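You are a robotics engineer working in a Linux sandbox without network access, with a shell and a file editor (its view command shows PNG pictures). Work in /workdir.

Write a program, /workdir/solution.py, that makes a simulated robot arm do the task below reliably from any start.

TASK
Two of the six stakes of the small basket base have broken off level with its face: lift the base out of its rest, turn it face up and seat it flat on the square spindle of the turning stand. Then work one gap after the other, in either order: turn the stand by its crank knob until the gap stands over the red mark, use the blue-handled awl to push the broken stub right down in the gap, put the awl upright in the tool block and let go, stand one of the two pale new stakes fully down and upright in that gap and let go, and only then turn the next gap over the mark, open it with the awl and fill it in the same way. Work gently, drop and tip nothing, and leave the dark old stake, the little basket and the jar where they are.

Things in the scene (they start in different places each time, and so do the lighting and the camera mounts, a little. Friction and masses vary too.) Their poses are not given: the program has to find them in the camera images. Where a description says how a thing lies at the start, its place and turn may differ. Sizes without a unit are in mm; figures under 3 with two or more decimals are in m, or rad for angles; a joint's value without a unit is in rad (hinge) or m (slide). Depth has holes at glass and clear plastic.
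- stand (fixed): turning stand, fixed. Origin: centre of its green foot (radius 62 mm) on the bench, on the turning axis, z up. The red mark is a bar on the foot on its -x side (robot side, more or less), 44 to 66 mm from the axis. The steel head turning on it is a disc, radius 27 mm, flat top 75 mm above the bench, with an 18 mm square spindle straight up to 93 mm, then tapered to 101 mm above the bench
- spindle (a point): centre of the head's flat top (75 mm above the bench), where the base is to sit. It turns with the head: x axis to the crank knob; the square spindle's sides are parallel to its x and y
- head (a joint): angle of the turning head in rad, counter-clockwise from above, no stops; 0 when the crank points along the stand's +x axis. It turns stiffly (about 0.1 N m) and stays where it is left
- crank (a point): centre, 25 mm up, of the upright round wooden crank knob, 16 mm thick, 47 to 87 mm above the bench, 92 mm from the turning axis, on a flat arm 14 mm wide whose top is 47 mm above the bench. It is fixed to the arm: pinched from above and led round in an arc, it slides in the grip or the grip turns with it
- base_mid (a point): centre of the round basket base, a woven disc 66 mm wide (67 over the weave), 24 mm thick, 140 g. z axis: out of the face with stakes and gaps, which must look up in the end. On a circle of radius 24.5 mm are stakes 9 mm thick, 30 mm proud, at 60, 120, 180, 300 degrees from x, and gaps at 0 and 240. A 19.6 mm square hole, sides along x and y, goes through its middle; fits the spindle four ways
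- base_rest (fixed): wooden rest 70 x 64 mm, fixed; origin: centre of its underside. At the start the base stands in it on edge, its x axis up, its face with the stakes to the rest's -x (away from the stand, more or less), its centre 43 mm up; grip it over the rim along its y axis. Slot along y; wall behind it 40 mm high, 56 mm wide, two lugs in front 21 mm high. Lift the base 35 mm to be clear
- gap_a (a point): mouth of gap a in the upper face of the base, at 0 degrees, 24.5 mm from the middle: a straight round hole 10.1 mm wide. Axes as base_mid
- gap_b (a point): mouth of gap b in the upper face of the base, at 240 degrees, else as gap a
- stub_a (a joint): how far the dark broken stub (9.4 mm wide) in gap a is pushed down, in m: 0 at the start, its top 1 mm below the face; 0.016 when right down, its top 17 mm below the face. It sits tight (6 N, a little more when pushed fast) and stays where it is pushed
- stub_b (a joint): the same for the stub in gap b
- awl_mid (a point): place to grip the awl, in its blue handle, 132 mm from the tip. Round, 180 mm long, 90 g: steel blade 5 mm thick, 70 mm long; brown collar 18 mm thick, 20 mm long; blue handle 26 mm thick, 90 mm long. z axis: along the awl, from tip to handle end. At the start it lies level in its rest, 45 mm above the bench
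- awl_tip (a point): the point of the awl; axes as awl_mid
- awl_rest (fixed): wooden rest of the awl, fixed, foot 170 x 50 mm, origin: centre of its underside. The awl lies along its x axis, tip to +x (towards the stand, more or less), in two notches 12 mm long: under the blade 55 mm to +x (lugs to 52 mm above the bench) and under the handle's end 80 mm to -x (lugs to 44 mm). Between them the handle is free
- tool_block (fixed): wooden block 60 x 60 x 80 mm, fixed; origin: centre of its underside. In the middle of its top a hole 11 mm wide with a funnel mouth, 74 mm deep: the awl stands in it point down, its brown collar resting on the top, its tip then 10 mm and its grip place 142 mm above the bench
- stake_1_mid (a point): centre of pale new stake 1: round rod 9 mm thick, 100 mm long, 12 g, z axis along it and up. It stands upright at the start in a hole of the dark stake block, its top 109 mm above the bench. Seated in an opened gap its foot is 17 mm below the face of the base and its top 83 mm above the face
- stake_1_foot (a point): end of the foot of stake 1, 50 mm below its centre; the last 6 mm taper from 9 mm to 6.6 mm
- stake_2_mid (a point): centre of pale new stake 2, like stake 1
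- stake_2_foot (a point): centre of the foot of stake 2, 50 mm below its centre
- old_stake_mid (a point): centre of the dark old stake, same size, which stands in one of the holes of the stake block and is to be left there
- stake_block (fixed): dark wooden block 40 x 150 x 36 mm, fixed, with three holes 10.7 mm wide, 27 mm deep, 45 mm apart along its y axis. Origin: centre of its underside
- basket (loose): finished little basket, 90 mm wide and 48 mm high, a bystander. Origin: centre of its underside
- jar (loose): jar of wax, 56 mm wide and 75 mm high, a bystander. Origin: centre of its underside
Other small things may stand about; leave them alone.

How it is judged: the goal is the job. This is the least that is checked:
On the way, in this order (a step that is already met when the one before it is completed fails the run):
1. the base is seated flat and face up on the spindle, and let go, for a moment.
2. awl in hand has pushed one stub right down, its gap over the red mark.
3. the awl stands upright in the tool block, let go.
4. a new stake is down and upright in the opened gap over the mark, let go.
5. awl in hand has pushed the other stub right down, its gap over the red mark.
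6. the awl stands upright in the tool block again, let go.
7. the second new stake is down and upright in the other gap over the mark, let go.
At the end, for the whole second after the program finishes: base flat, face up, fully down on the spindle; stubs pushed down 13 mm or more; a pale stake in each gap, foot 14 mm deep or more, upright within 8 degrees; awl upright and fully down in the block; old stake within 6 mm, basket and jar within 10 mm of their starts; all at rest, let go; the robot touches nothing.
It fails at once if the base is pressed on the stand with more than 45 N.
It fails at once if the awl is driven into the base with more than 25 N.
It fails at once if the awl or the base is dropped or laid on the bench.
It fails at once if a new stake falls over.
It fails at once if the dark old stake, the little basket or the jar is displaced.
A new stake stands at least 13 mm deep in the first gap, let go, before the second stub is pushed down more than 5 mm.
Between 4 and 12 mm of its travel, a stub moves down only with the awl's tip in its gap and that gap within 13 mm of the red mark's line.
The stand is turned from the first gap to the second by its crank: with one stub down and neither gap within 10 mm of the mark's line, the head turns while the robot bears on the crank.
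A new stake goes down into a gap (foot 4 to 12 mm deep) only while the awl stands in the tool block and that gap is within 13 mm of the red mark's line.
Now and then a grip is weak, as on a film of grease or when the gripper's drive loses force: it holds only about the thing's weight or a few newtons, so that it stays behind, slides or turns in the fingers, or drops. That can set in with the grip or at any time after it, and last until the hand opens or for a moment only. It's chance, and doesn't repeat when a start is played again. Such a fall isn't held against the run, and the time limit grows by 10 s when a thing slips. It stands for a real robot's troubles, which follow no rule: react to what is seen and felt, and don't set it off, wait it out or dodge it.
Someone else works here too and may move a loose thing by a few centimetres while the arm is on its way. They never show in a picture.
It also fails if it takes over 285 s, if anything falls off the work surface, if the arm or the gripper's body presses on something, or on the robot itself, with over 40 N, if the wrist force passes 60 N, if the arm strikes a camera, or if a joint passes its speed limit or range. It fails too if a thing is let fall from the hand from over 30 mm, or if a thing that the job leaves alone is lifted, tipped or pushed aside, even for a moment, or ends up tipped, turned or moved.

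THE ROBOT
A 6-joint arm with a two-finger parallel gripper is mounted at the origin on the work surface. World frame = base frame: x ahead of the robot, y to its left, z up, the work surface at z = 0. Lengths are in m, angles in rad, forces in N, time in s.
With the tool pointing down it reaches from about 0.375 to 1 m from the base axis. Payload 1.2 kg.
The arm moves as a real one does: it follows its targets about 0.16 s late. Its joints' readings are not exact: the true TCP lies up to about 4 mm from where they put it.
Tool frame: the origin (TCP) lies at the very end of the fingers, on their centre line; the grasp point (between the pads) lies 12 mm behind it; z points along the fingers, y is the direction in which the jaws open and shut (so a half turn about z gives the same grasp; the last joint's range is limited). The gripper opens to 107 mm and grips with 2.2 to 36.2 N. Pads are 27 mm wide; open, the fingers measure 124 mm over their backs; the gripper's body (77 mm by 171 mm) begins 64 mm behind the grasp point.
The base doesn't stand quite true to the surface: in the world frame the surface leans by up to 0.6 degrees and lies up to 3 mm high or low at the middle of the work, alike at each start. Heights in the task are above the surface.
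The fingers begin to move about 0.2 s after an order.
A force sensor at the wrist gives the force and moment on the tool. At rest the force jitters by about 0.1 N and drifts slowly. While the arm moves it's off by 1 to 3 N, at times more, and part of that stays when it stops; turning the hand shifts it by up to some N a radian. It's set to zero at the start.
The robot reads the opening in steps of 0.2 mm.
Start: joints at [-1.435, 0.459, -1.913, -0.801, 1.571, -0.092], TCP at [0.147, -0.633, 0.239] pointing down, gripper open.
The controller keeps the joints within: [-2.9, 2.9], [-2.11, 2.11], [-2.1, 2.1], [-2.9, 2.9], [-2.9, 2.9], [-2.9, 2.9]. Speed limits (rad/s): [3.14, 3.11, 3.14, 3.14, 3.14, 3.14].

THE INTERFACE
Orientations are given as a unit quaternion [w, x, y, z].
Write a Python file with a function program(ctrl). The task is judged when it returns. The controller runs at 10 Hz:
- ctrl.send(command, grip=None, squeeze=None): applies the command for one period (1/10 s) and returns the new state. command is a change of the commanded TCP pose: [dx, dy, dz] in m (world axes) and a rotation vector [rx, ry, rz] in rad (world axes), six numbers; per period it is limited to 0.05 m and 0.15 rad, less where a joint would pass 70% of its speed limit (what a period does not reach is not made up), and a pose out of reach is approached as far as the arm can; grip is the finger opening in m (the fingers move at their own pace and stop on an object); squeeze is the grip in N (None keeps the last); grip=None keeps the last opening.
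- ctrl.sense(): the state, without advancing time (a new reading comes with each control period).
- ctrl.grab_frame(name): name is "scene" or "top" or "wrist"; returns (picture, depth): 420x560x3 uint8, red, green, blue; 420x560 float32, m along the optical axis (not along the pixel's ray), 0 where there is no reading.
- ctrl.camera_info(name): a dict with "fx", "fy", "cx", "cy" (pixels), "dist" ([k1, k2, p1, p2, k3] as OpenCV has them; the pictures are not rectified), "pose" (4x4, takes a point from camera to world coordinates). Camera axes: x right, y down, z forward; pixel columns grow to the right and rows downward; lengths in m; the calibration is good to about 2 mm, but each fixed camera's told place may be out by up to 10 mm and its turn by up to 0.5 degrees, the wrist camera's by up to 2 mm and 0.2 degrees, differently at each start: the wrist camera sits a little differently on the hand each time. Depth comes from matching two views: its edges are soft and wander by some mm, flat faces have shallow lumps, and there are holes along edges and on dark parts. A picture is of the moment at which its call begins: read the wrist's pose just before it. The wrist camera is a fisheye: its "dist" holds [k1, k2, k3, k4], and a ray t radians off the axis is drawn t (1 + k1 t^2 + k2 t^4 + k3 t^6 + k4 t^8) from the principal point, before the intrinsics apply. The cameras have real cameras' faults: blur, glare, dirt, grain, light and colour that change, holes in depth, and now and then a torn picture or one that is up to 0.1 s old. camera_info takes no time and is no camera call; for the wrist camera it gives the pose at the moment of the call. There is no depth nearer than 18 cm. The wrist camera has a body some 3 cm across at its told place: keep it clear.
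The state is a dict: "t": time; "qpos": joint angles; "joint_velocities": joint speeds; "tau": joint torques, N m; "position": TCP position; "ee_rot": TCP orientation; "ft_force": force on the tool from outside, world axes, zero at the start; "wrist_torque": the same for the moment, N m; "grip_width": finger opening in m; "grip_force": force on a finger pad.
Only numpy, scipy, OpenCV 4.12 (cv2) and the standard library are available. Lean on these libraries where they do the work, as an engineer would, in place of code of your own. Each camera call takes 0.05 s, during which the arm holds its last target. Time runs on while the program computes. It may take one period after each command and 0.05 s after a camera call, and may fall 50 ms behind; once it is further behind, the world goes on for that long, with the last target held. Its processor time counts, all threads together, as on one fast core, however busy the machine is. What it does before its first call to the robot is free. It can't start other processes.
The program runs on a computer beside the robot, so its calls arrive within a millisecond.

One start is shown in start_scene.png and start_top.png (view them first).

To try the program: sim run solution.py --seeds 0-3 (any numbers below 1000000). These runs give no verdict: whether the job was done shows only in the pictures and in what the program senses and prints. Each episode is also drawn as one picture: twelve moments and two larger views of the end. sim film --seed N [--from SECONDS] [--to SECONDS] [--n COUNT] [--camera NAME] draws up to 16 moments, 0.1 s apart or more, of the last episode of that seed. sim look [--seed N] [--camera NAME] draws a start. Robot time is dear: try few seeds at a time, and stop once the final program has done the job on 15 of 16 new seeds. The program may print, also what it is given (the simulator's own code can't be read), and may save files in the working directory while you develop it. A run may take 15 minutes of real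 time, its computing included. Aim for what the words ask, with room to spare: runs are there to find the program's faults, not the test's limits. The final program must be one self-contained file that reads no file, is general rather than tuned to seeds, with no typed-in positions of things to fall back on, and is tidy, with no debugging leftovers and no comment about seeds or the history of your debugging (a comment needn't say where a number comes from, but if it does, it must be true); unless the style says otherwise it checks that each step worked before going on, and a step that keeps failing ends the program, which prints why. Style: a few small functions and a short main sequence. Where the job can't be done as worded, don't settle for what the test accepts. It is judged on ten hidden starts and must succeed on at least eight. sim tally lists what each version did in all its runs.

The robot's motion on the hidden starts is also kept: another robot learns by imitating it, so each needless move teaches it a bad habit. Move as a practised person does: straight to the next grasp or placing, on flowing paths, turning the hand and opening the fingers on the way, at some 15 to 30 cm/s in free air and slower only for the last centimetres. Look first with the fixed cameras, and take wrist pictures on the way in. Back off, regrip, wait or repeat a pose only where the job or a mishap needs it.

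View /workdir/start_scene.png

View /workdir/start_top.png

```bash
cd /workdir; ls -la; sim --help; nproc; python3 -c "import sys,numpy,scipy,cv2;print(sys.version,numpy.__version__,scipy.__version__,cv2.__version__)"; pip list 2>/dev/null
```

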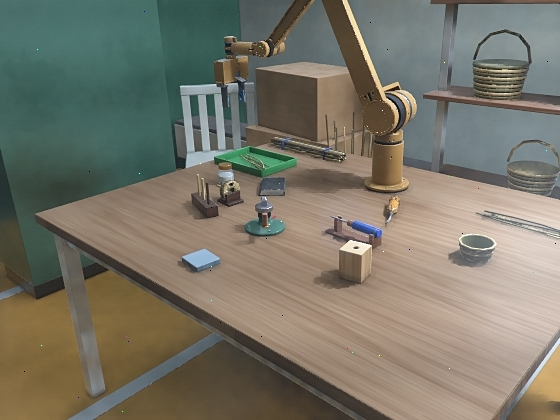

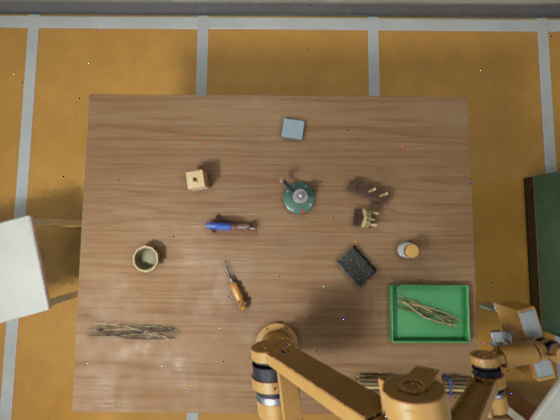

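```text
total 652
drwxr-xr-x  3 agent agent   4096 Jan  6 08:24 .
drwxr-xr-x 23 root  root    4096 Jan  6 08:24 ..
drwxr-xr-x  2 agent agent   4096 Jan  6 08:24 pics
-rw-r--r--  1 agent agent 315100 Jan  1  1970 start_scene.png
-rw-r--r--  1 agent agent 339621 Jan  1  1970 start_top.png
usage: sim [-h] {run,look,film,tally} ...

positional arguments:
  {run,look,film,tally}

options:
  -h, --help            show this help message and exit
4
3.13.15 (main, Aug  5 2026, 12:25:43) [GCC 15.3.0] 2.3.5 1.16.1 4.12.0
```

```bash
cd /workdir; for c in run look film tally; do sim $c --help; done; ls pics; sim tally
```

```text
usage: sim run [-h] [--seeds SEEDS] [--film] program

positional arguments:
  program

options:
  -h, --help     show this help message and exit
  --seeds SEEDS
  --film
usage: sim look [-h] [--seed SEED] [--camera CAMERA]

options:
  -h, --help       show this help message and exit
  --seed SEED
  --camera CAMERA
usage: sim film [-h] [--seed SEED] [--from START] [--to STOP] [--n N]
                [--camera CAMERA]

options:
  -h, --help       show this help message and exit
  --seed SEED
  --from START
  --to STOP
  --n N
  --camera CAMERA
usage: sim tally [-h] [program]

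positional arguments:
  program

options:
  -h, --help  show this help message and exit
no runs yet
```

```bash
cd /workdir; mkdir -p dev data; cat > dev/p0.py <<'E'
import numpy as np, pickle, time, os
def program(ctrl):
    s=ctrl.sense(); print(s)
    out={'state':s}
    for n in ('top','scene','wrist'):
        out[n]=[(ctrl.camera_info(n),)+tuple(ctrl.grab_frame(n)) for i in range(3)]
        print(n,out[n][0][0])
    k=len([f for f in os.listdir('/workdir/data') if f.startswith('start')])
    pickle.dump(out,open('/workdir/data/start_%d.pkl'%int(time.time()*1000),'wb'))
E
time sim run dev/p0.py --seeds 0-1; ls data pics
```

```text
seed 0: ran (1.75 s)
  peaks (forces smoothed over 0.04 s; joint_speed as a share of its limit): {'wrist_N': 0.02, 'joint_speed': 0.0}
  printed:
    {'t': 0.0, 'qpos': array([-1.43541016,  0.45851475, -1.91291511, -0.80003708,  1.57080114,
           -0.09242216]), 'joint_velocities': array([ 6.08086097e-04, -2.80530643e-04, -1.15332570e-03, -5.41501444e-04,
           -6.72299461e-04, -2.21499924e-05]), 'tau': array([ 4.11757012e-02, -2.29410110e+01,  9.07644047e+00, -1.99194408e+00,
           -6.72495893e-03,  1.18560215e-02]), 'position': array([ 0.1467529 , -0.63308206,  0.23840037]), 'ee_rot': array([-2.08037959e-04,  7.82893005e-01, -6.22156294e-01, -2.13692547e-04]), 'ft_force': array([0., 0., 0.]), 'wrist_torque': array([-4.68106568e-05, -6.58640896e-04,  3.98418728e-04]), 'grip_force': 0.0, 'grip_width': 0.106714}
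    top {'fx': 320.88875, 'fy': 320.94125, 'cx': 280.62, 'cy': 202.71, 'dist': array([-3.283e-02,  3.659e-02, -2.300e-04,  3.000e-05, -1.260e-02]), 'pose': array([[-0.01020243, -0.99702971,  0.07633917,  0.42722091],
           [-0.99992561,  0.0106828 ,  0.00588683, -0.02814265],
           [-0.00668486, -0.07627343, -0.99706453,  1.2100281 ],
           [ 0.        ,  0.        ,  0.        ,  1.        ]])}
    scene {'fx': 528.9375, 'fy': 528.9375, 'cx': 290.6125, 'cy': 209.0625, 'dist': array([0.0327, 0.    , 0.    , 0.    , 0.    ]), 'pose': array([[-0.68249506,  0.29057331, -0.67064718,  1.53617549],
           [ 0.73060622,  0.29680412, -0.61491614,  0.9519264 ],
           [ 0.02037263, -0.90965623, -0.41486202,  0.70958288],
           [ 0.        ,  0.        ,  0.        ,  1.        ]])}
    wrist {'fx': 217.4375, 'fy': 217.44449999999998, 'cx': 276.6545, 'cy': 212.202, 'dist': array([-0.02451, -0.00063,  0.00284, -0.00151]), 'pose': array([[-9.74297437e-01, -2.14467772e-01, -6.89063098e-02,
             1.84391107e-01],
           [-2.25265136e-01,  9.28071523e-01,  2.96544882e-01,
            -7.10779341e-01],
           [ 3.50663779e-04,  3.04445108e-01, -9.52529818e-01,
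             3.95112748e-01],
           [ 0.00000000e+00,  0.00000000e+00,  0.00000000e+00,
             1.00000000e+00]])}
seed 1: ran (1.75 s)
  peaks (forces smoothed over 0.04 s; joint_speed as a share of its limit): {'wrist_N': 0.02, 'joint_speed': 0.0}
  printed:
    {'t': 0.0, 'qpos': array([-1.43539971,  0.45852432, -1.91292968, -0.80004748,  1.57080409,
           -0.09239453]), 'joint_velocities': array([-0.00017943,  0.00027461, -0.00098536, -0.00011493,  0.00151911,
            0.00097151]), 'tau': array([  0.04763046, -22.98004285,   9.09117247,  -1.98752368,
             0.02616704,   0.02766841]), 'position': array([ 0.14675946, -0.63307537,  0.23838969]), 'ee_rot': array([-2.13852747e-04,  7.82887657e-01, -6.22163020e-01, -2.17638203e-04]), 'ft_force': array([0., 0., 0.]), 'wrist_torque': array([0.00763402, 0.00508905, 0.00287658]), 'grip_force': 0.0, 'grip_width': 0.106714}
    top {'fx': 320.88875, 'fy': 320.94125, 'cx': 280.62, 'cy': 202.71, 'dist': array([-3.283e-02,  3.659e-02, -2.300e-04,  3.000e-05, -1.260e-02]), 'pose': array([[-0.02001673, -0.99605723,  0.08642528,  0.40483278],
           [-0.99970715,  0.02111578,  0.01182117, -0.01621281],
           [-0.0135995 , -0.08616335, -0.9961882 ,  1.22809455],
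           [ 0.        ,  0.        ,  0.        ,  1.        ]])}
    scene {'fx': 528.9375, 'fy': 528.9375, 'cx': 290.6125, 'cy': 209.0625, 'dist': array([0.0327, 0.    , 0.    , 0.    , 0.    ]), 'pose': array([[-0.67276148,  0.28873615, -0.68119265,  1.54054642],
           [ 0.73966571,  0.2835499 , -0.61032294,  0.93204022],
           [ 0.01692981, -0.91445661, -0.40432968,  0.66719099],
           [ 0.        ,  0.        ,  0.        ,  1.        ]])}
    wrist {'fx': 217.4375, 'fy': 217.44449999999998, 'cx': 276.6545, 'cy': 212.202, 'dist': array([-0.02451, -0.00063,  0.00284, -0.00151]), 'pose': array([[-9.74297437e-01, -2.14467772e-01, -6.89063098e-02,
             1.84392905e-01],
           [-2.25265136e-01,  9.28071523e-01,  2.96544882e-01,
            -7.10778984e-01],
           [ 3.50663779e-04,  3.04445108e-01, -9.52529818e-01,
             3.95110565e-01],
           [ 0.00000000e+00,  0.00000000e+00,  0.00000000e+00,
             1.00000000e+00]])}
2 run
data:
start_1799223904441.pkl
start_1799223904538.pkl

pics:

real	0m7.995s
user	0m0.029s
sys	0m0.005s
```

```bash
cd /workdir; sim run dev/p0.py --seeds 2-11 >/dev/null; cd data; i=0; for f in $(ls start_1*.pkl|sort); do mv $f s$i.pkl; i=$((i+1)); done; ls; cd ..; cat > dev/v0.py <<'E'
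import pickle,cv2,numpy as np
ims=[];sc=[]
for i in range(12):
    d=pickle.load(open(f'data/s{i}.pkl','rb'))
    ims.append(cv2.resize(d['top'][0][1][90:370,90:490],None,fx=1.6,fy=1.6,interpolation=cv2.INTER_CUBIC))
    sc.append(cv2.resize(d['scene'][0][1][100:350,130:530],None,fx=1.6,fy=1.6,interpolation=cv2.INTER_CUBIC))
for n,a in (('top',ims),('sc',sc)):
    cv2.imwrite(f'pics/{n}.png',np.vstack([np.hstack(a[i:i+3]) for i in range(0,12,3)])[...,::-1])
E
python3 dev/v0.py
```

View /workdir/pics/top.png

View /workdir/pics/sc.png

```text
s0.pkl
s1.pkl
s10.pkl
s11.pkl
s2.pkl
s3.pkl
s4.pkl
s5.pkl
s6.pkl
s7.pkl
s8.pkl
s9.pkl
```

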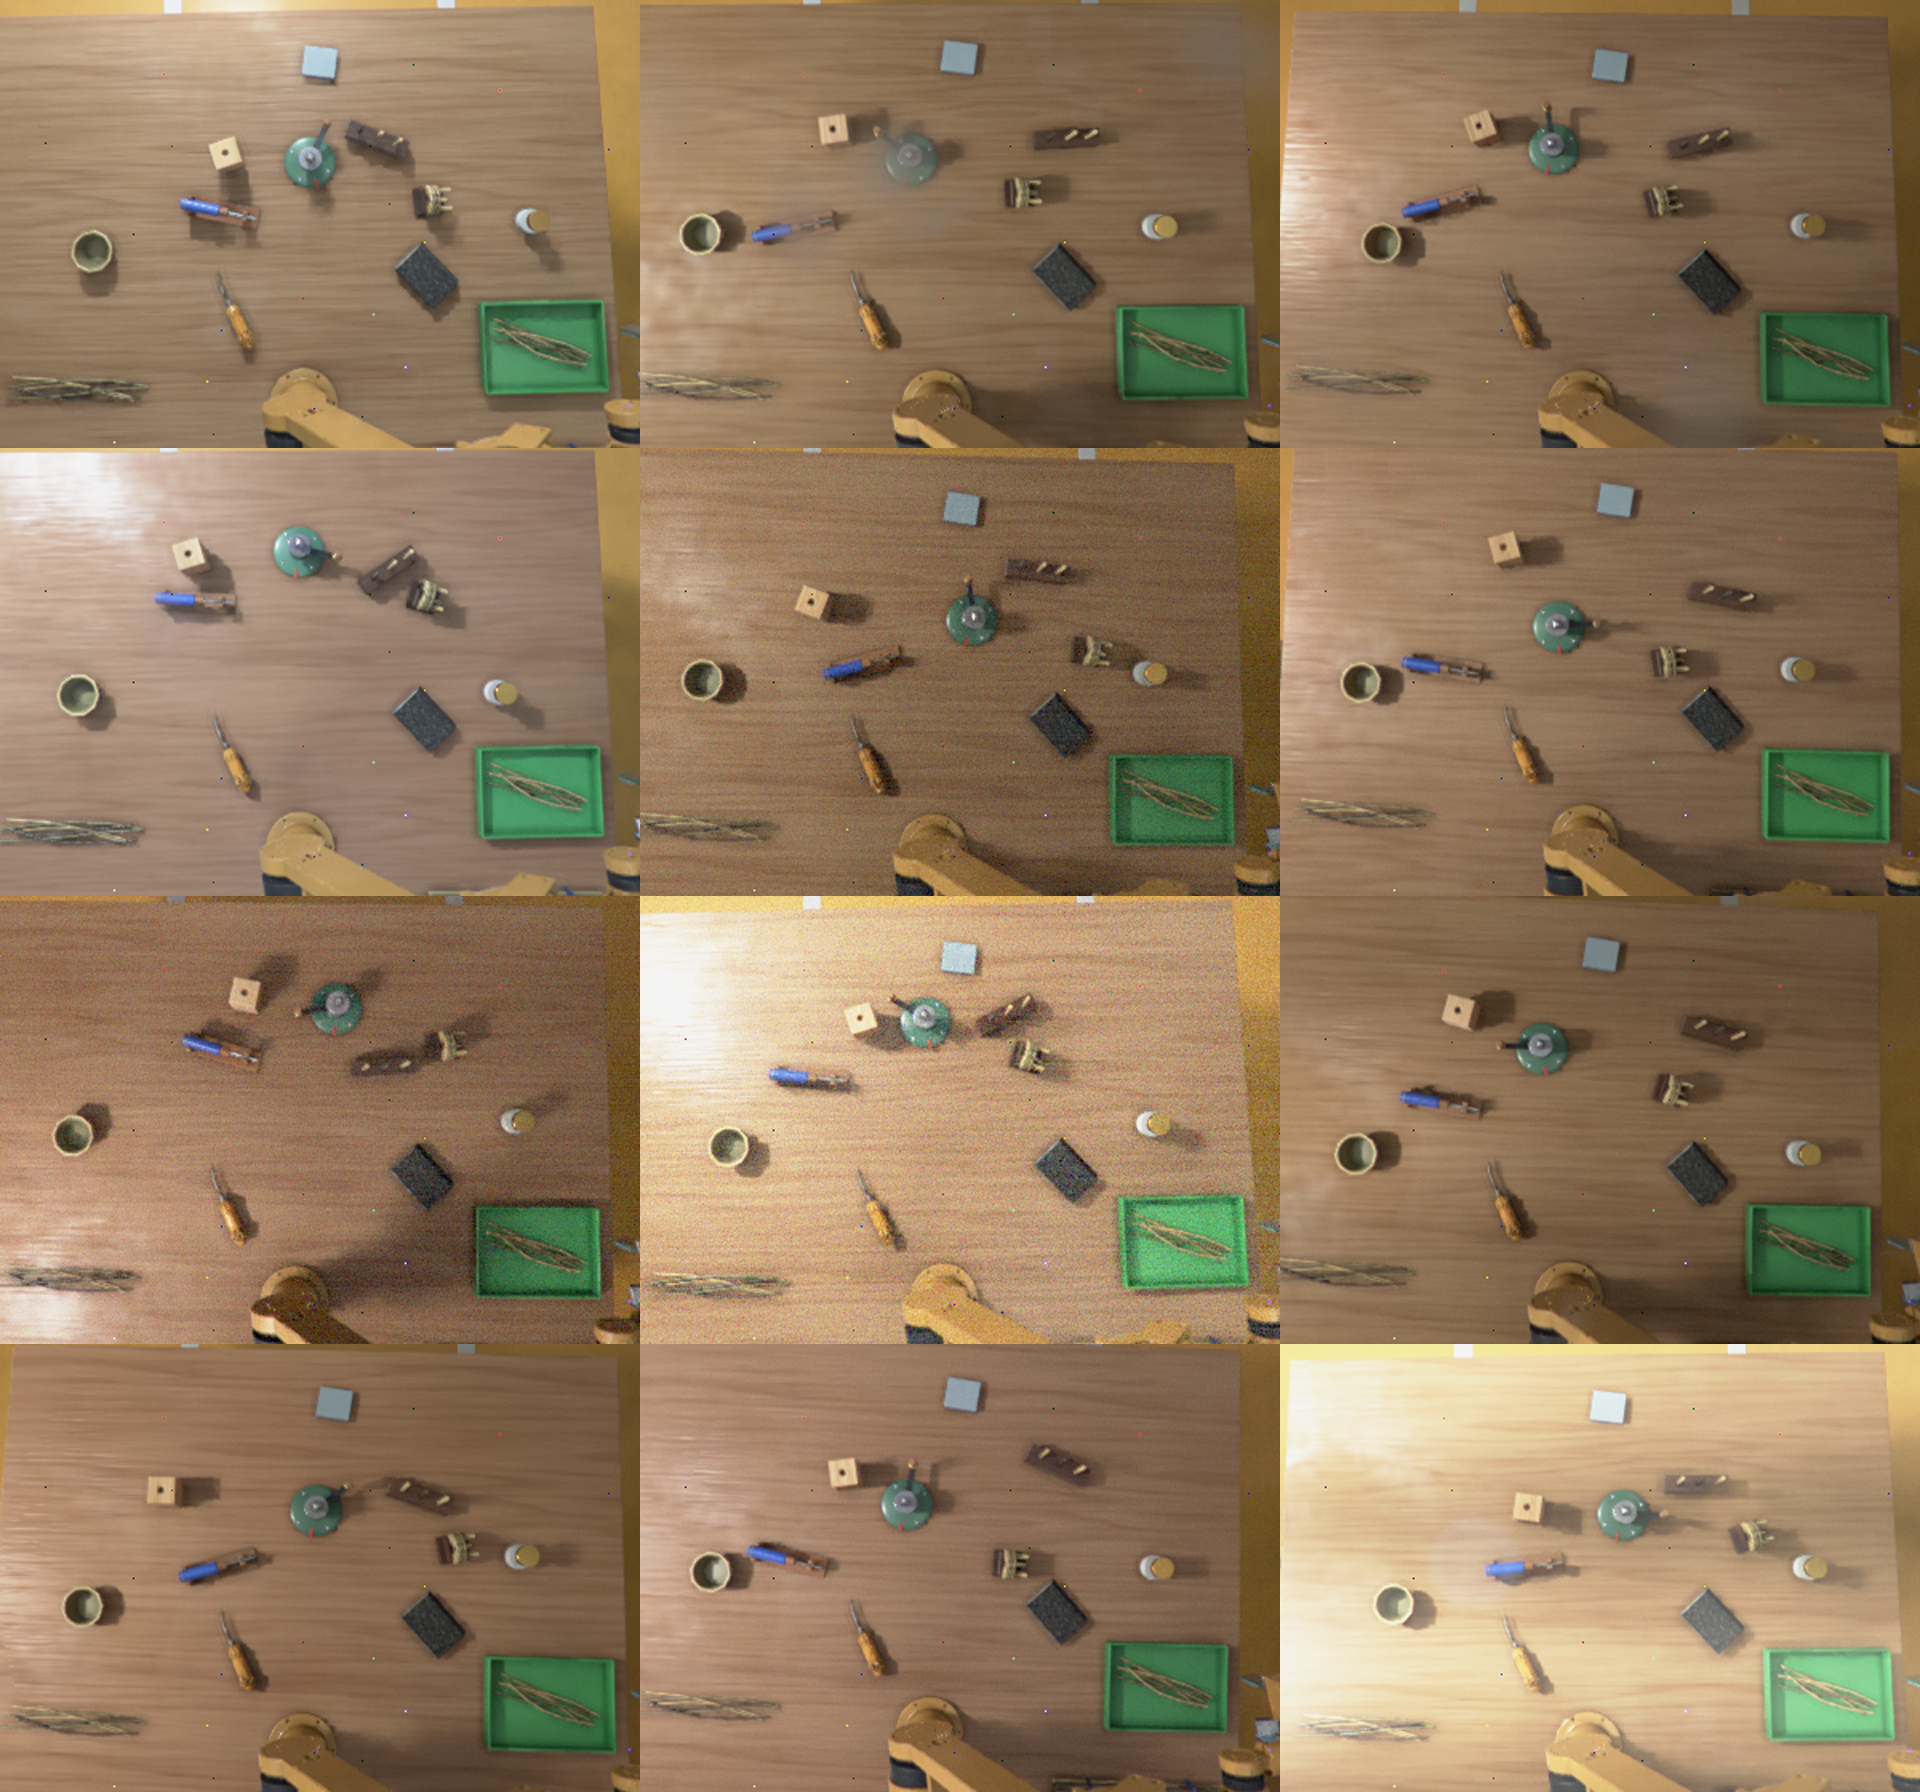

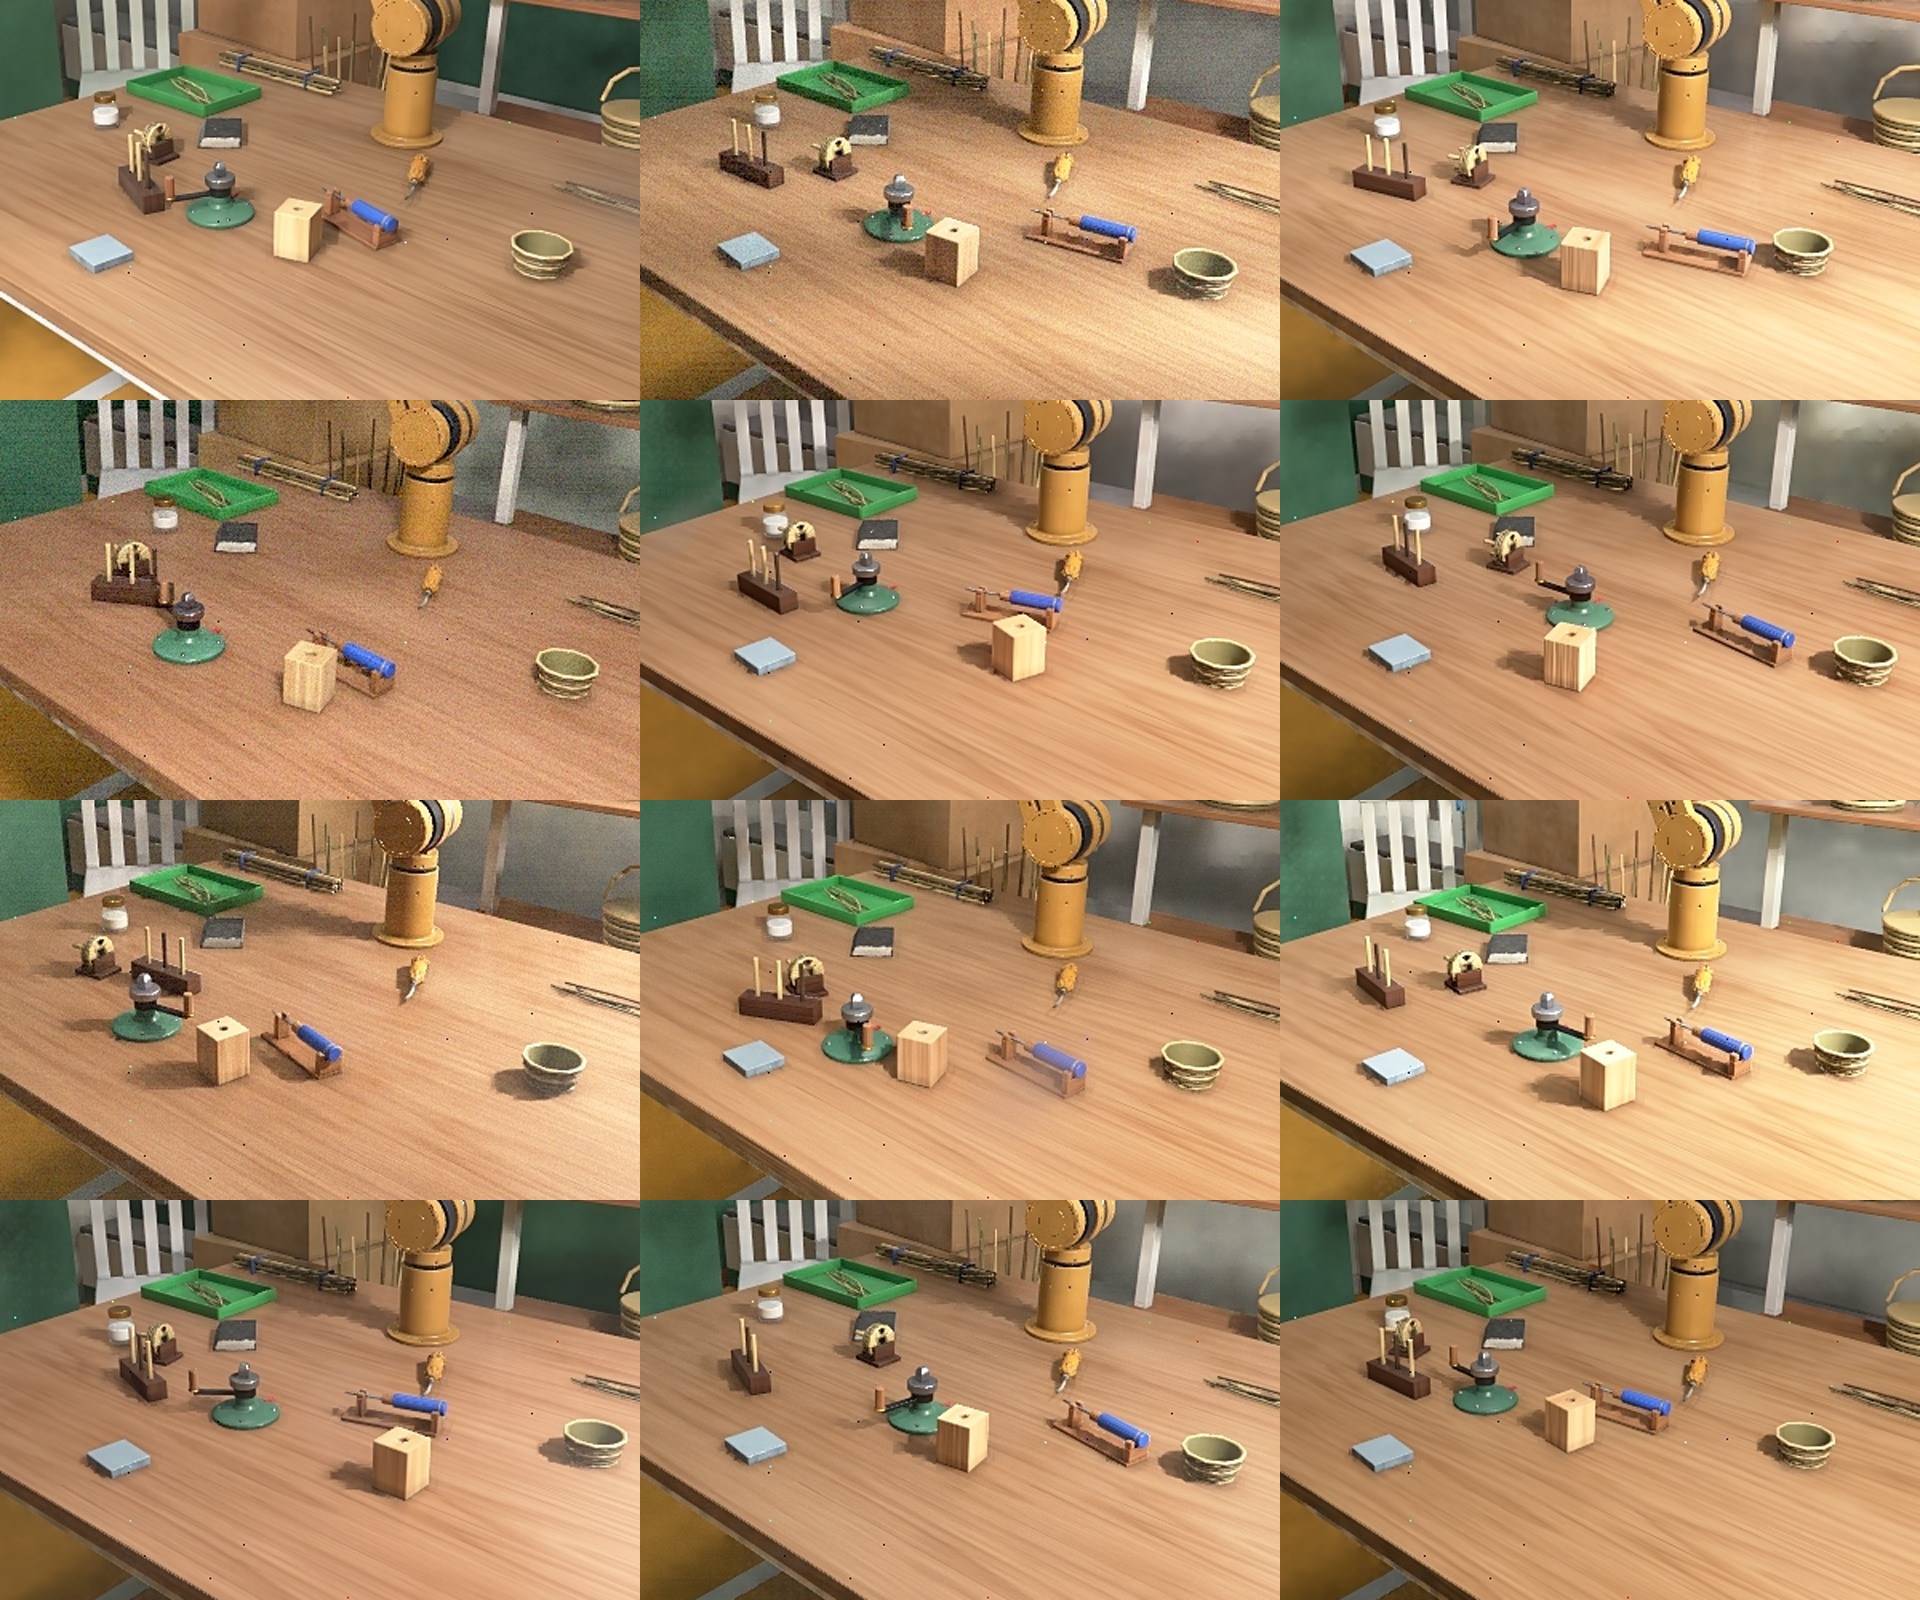

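```bash
cd /workdir; cat > dev/v1.py <<'E'
import pickle,cv2,numpy as np
from scipy.spatial.transform import Rotation as Rot
def cloud(info,dep):
    v,u=np.mgrid[:420,:560]
    K=np.array([[info['fx'],0,info['cx']],[0,info['fy'],info['cy']],[0,0,1]])
    p=np.stack([u,v],-1).reshape(-1,1,2).astype(float)
    n=(cv2.fisheye.undistortPoints if len(info['dist'])==4 else cv2.undistortPoints)(p,K,info['dist']).reshape(420,560,2)
    P=np.dstack([n,np.ones((420,560))])*dep[...,None]
    return P@info['pose'][:3,:3].T+info['pose'][:3,3]
if __name__=='__main__':
  rows=[]
  for i in (0,7):
    d=pickle.load(open(f'data/s{i}.pkl','rb'))
    r=[]
    for n,sl in (('top',np.s_[120:300,170:410]),('scene',np.s_[140:320,170:410])):
        info,im,dep=d[n][0]
        z=cloud(info,dep)[...,2]
        c=cv2.applyColorMap(np.clip((z+.02)/.14*255,0,255).astype(np.uint8),cv2.COLORMAP_TURBO); c[dep==0]=0
        r.append(cv2.resize(c[sl],None,fx=3,fy=3,interpolation=0))
    r.append(cv2.resize(d['wrist'][0][1][...,::-1],(720,540)))
    rows.append(np.hstack(r))
  cv2.imwrite('pics/a.png',np.vstack(rows))
  s=d['state'];R=Rot.from_quat(s['ee_rot'],scalar_first=True).as_matrix()
  T=np.eye(4);T[:3,:3]=R;T[:3,3]=s['position'];print(T);print(np.linalg.inv(T)@d['wrist'][0][0]['pose'])
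  for i in range(12):
    d=pickle.load(open(f'data/s{i}.pkl','rb'));s=d['state'];T[:3,:3]=Rot.from_quat(s['ee_rot'],scalar_first=True).as_matrix();T[:3,3]=s['position']
    print((np.linalg.inv(T)@d['wrist'][0][0]['pose'])[:3,3], d['wrist'][0][0]['fx'])
E
python3 dev/v1.py
```

View /workdir/pics/a.png

```text
[[ 2.25837760e-01 -9.74164924e-01 -8.83268746e-05  1.46765117e-01]
 [-9.74164740e-01 -2.25837772e-01  5.99797466e-04 -6.33076561e-01]
 [-6.04249197e-04 -4.94119894e-05 -9.99999816e-01  2.38402138e-01]
 [ 0.00000000e+00  0.00000000e+00  0.00000000e+00  1.00000000e+00]]
[[-5.88009660e-04 -9.52713436e-01 -3.03869649e-01  8.40962859e-02]
 [ 9.99999747e-01 -6.81667733e-04  2.02140941e-04 -1.91159571e-02]
 [-3.99720525e-04 -3.03869454e-01  9.52713596e-01 -1.56758958e-01]
 [ 0.00000000e+00  0.00000000e+00  0.00000000e+00  1.00000000e+00]]
[ 0.08409983 -0.0191238  -0.15677071] 217.4375
[ 0.08409718 -0.01912777 -0.15676117] 217.4375
[ 0.08409891 -0.01912205 -0.15677285] 217.4375
[ 0.08410253 -0.01911766 -0.15676002] 217.4375
[ 0.08409983 -0.01911554 -0.15676832] 217.4375
[ 0.08410285 -0.01911815 -0.15677371] 217.4375
[ 0.08410151 -0.0191331  -0.15676282] 217.4375
[ 0.08409629 -0.01911596 -0.15675896] 217.4375
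[ 0.0841096  -0.01912341 -0.15677591] 217.4375
[ 0.08409956 -0.01912991 -0.15676701] 217.4375
[ 0.08409876 -0.01912156 -0.15678327] 217.4375
[ 0.08410458 -0.01911709 -0.15676706] 217.4375
```

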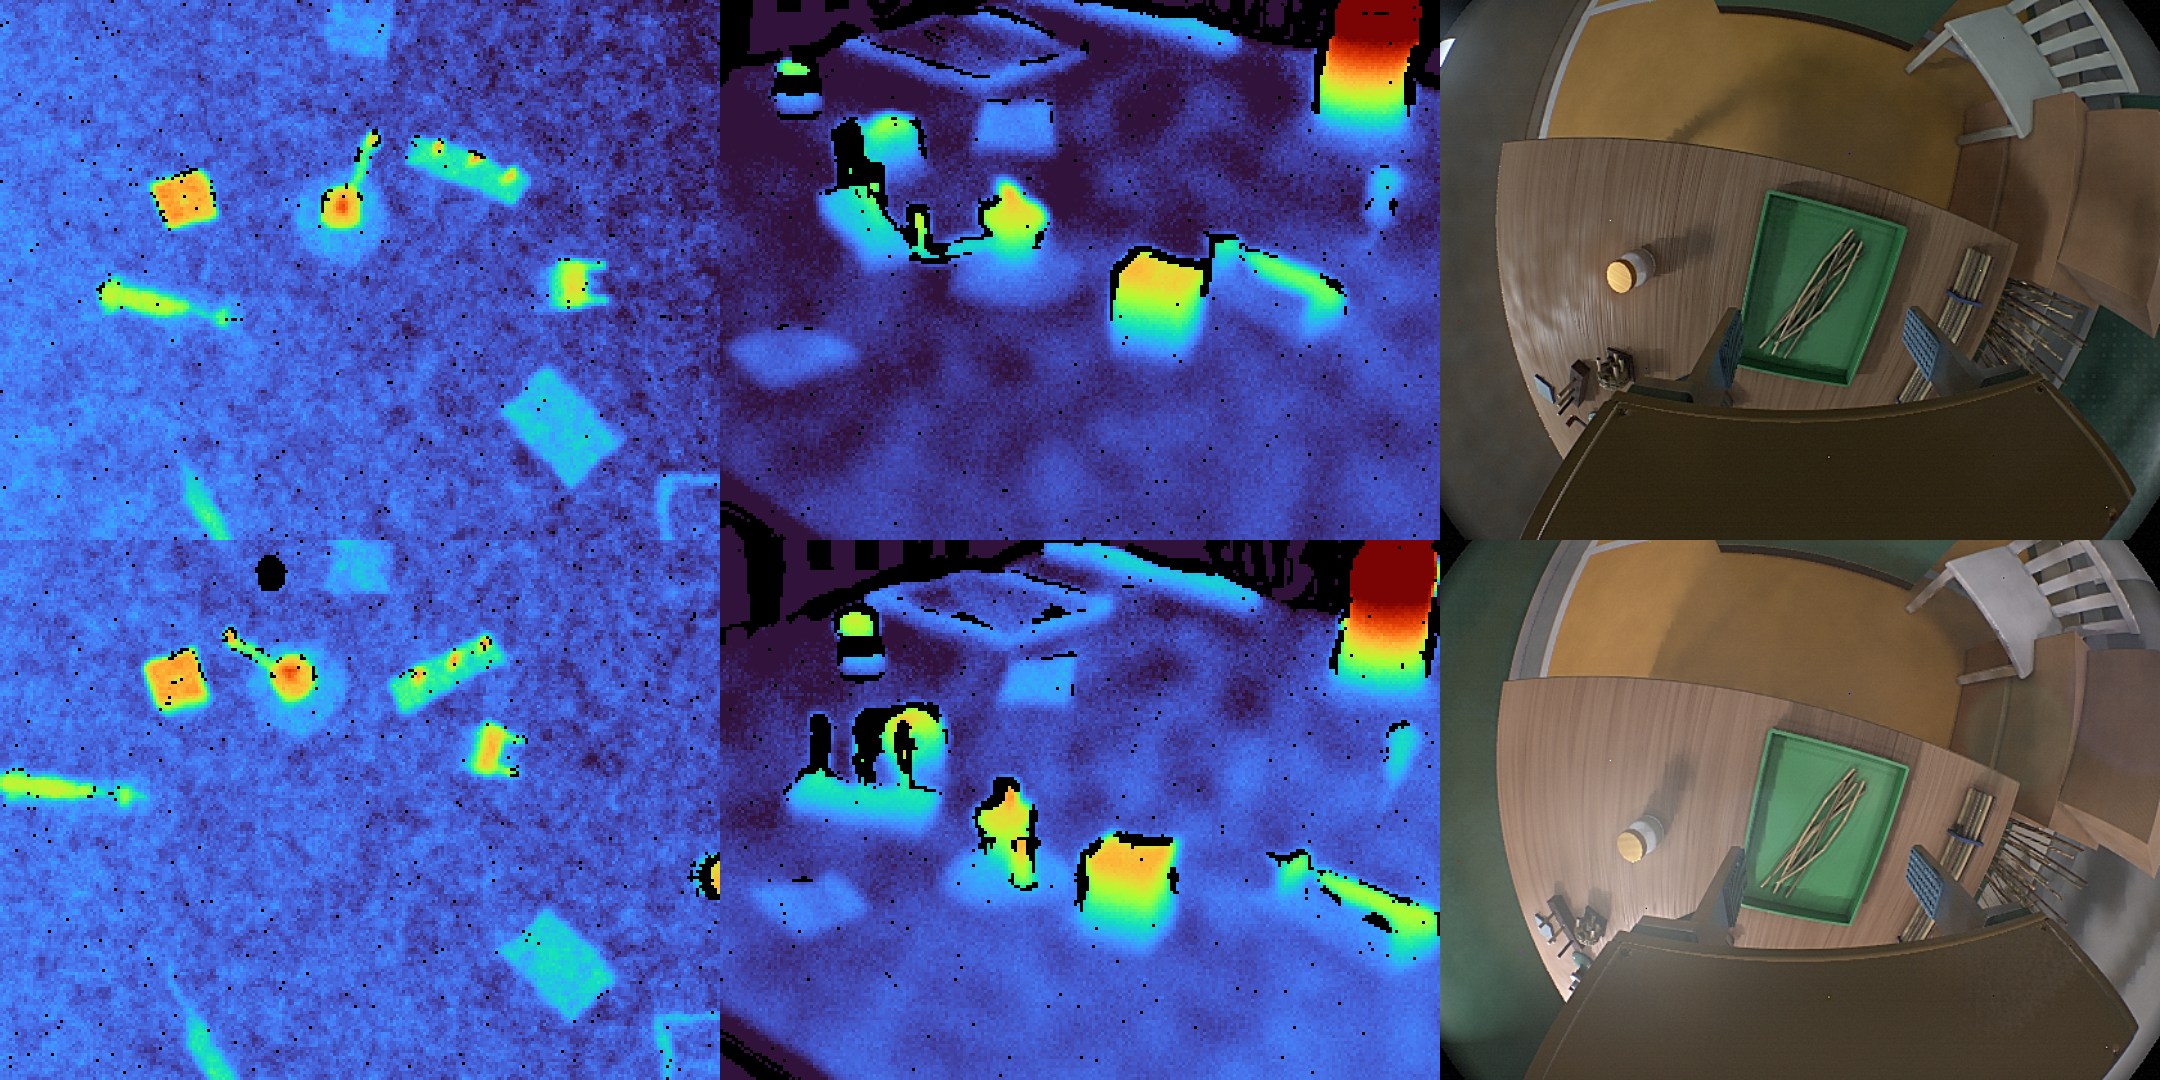

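```bash
cd /workdir; cat > dev/coarse.py <<'E'
import numpy as np, cv2, pickle, time
from v1 import cloud
CELL=.003; X0,Y0=.2,-.65; NX,NY=240,434
def hmap(frames):
    info=frames[0][0]
    D=np.stack([f[2] for f in frames]); D=np.sort(D,0)[len(frames)//2]
    P=cloud(info,D); ok=(D>0)&(P[...,0]>X0)&(P[...,0]<X0+NX*CELL)&(abs(P[...,1])<-Y0)&(abs(P[...,2])<.15)
    p=P[ok]; col=np.mean([f[1] for f in frames],0)[ok]
    s=p[::7]; A=np.c_[s[:,:2],np.ones(len(s))]; k=abs(s[:,2]-np.median(s[:,2]))<.02
    for t in (.01,.008,.006):
        c=np.linalg.lstsq(A[k],s[k,2],rcond=None)[0]; k=abs(A@c-s[:,2])<t
    h=p[:,2]-p[:,:2]@c[:2]-c[2]
    o=np.argsort(h); i=((p[o,0]-X0)/CELL).astype(int); j=((p[o,1]-Y0)/CELL).astype(int)
    H=np.full((NX,NY),-1,np.float32); H[i,j]=h[o]
    C=np.zeros((NX,NY,3),np.float32); C[i,j]=col[o]
    m=(H>-1).astype(np.float32)
    w=cv2.blur(m,(3,3))
    H=np.where(m>0,H,cv2.blur(H*m,(3,3))/np.maximum(w,1e-3)); C=np.where(m[...,None]>0,C,cv2.blur(C,(3,3))/np.maximum(w,1e-3)[...,None])
    return H,C,c
if __name__=='__main__':
    r=[]
    for s in (0,3,6,11):
        d=pickle.load(open(f'data/s{s}.pkl','rb'));H,C,c=hmap(d['top']);print(c)
        a=cv2.applyColorMap(np.clip((H+.02)/.14*255,0,255).astype(np.uint8),cv2.COLORMAP_TURBO)
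        r.append(cv2.resize(np.hstack([a[40:190,40:370],C[40:190,40:370,::-1].astype(np.uint8)]),None,fx=3,fy=3,interpolation=0))
    cv2.imwrite('pics/a.png',np.vstack(r))
E
python3 dev/coarse.py
```

View /workdir/pics/a.png

```text
[-0.00702789  0.01618295 -0.00143504]
[-0.00530789  0.00889214 -0.00419091]
[-0.0025005   0.00186649 -0.00094521]
[-0.00907678  0.00787396 -0.00183117]
```

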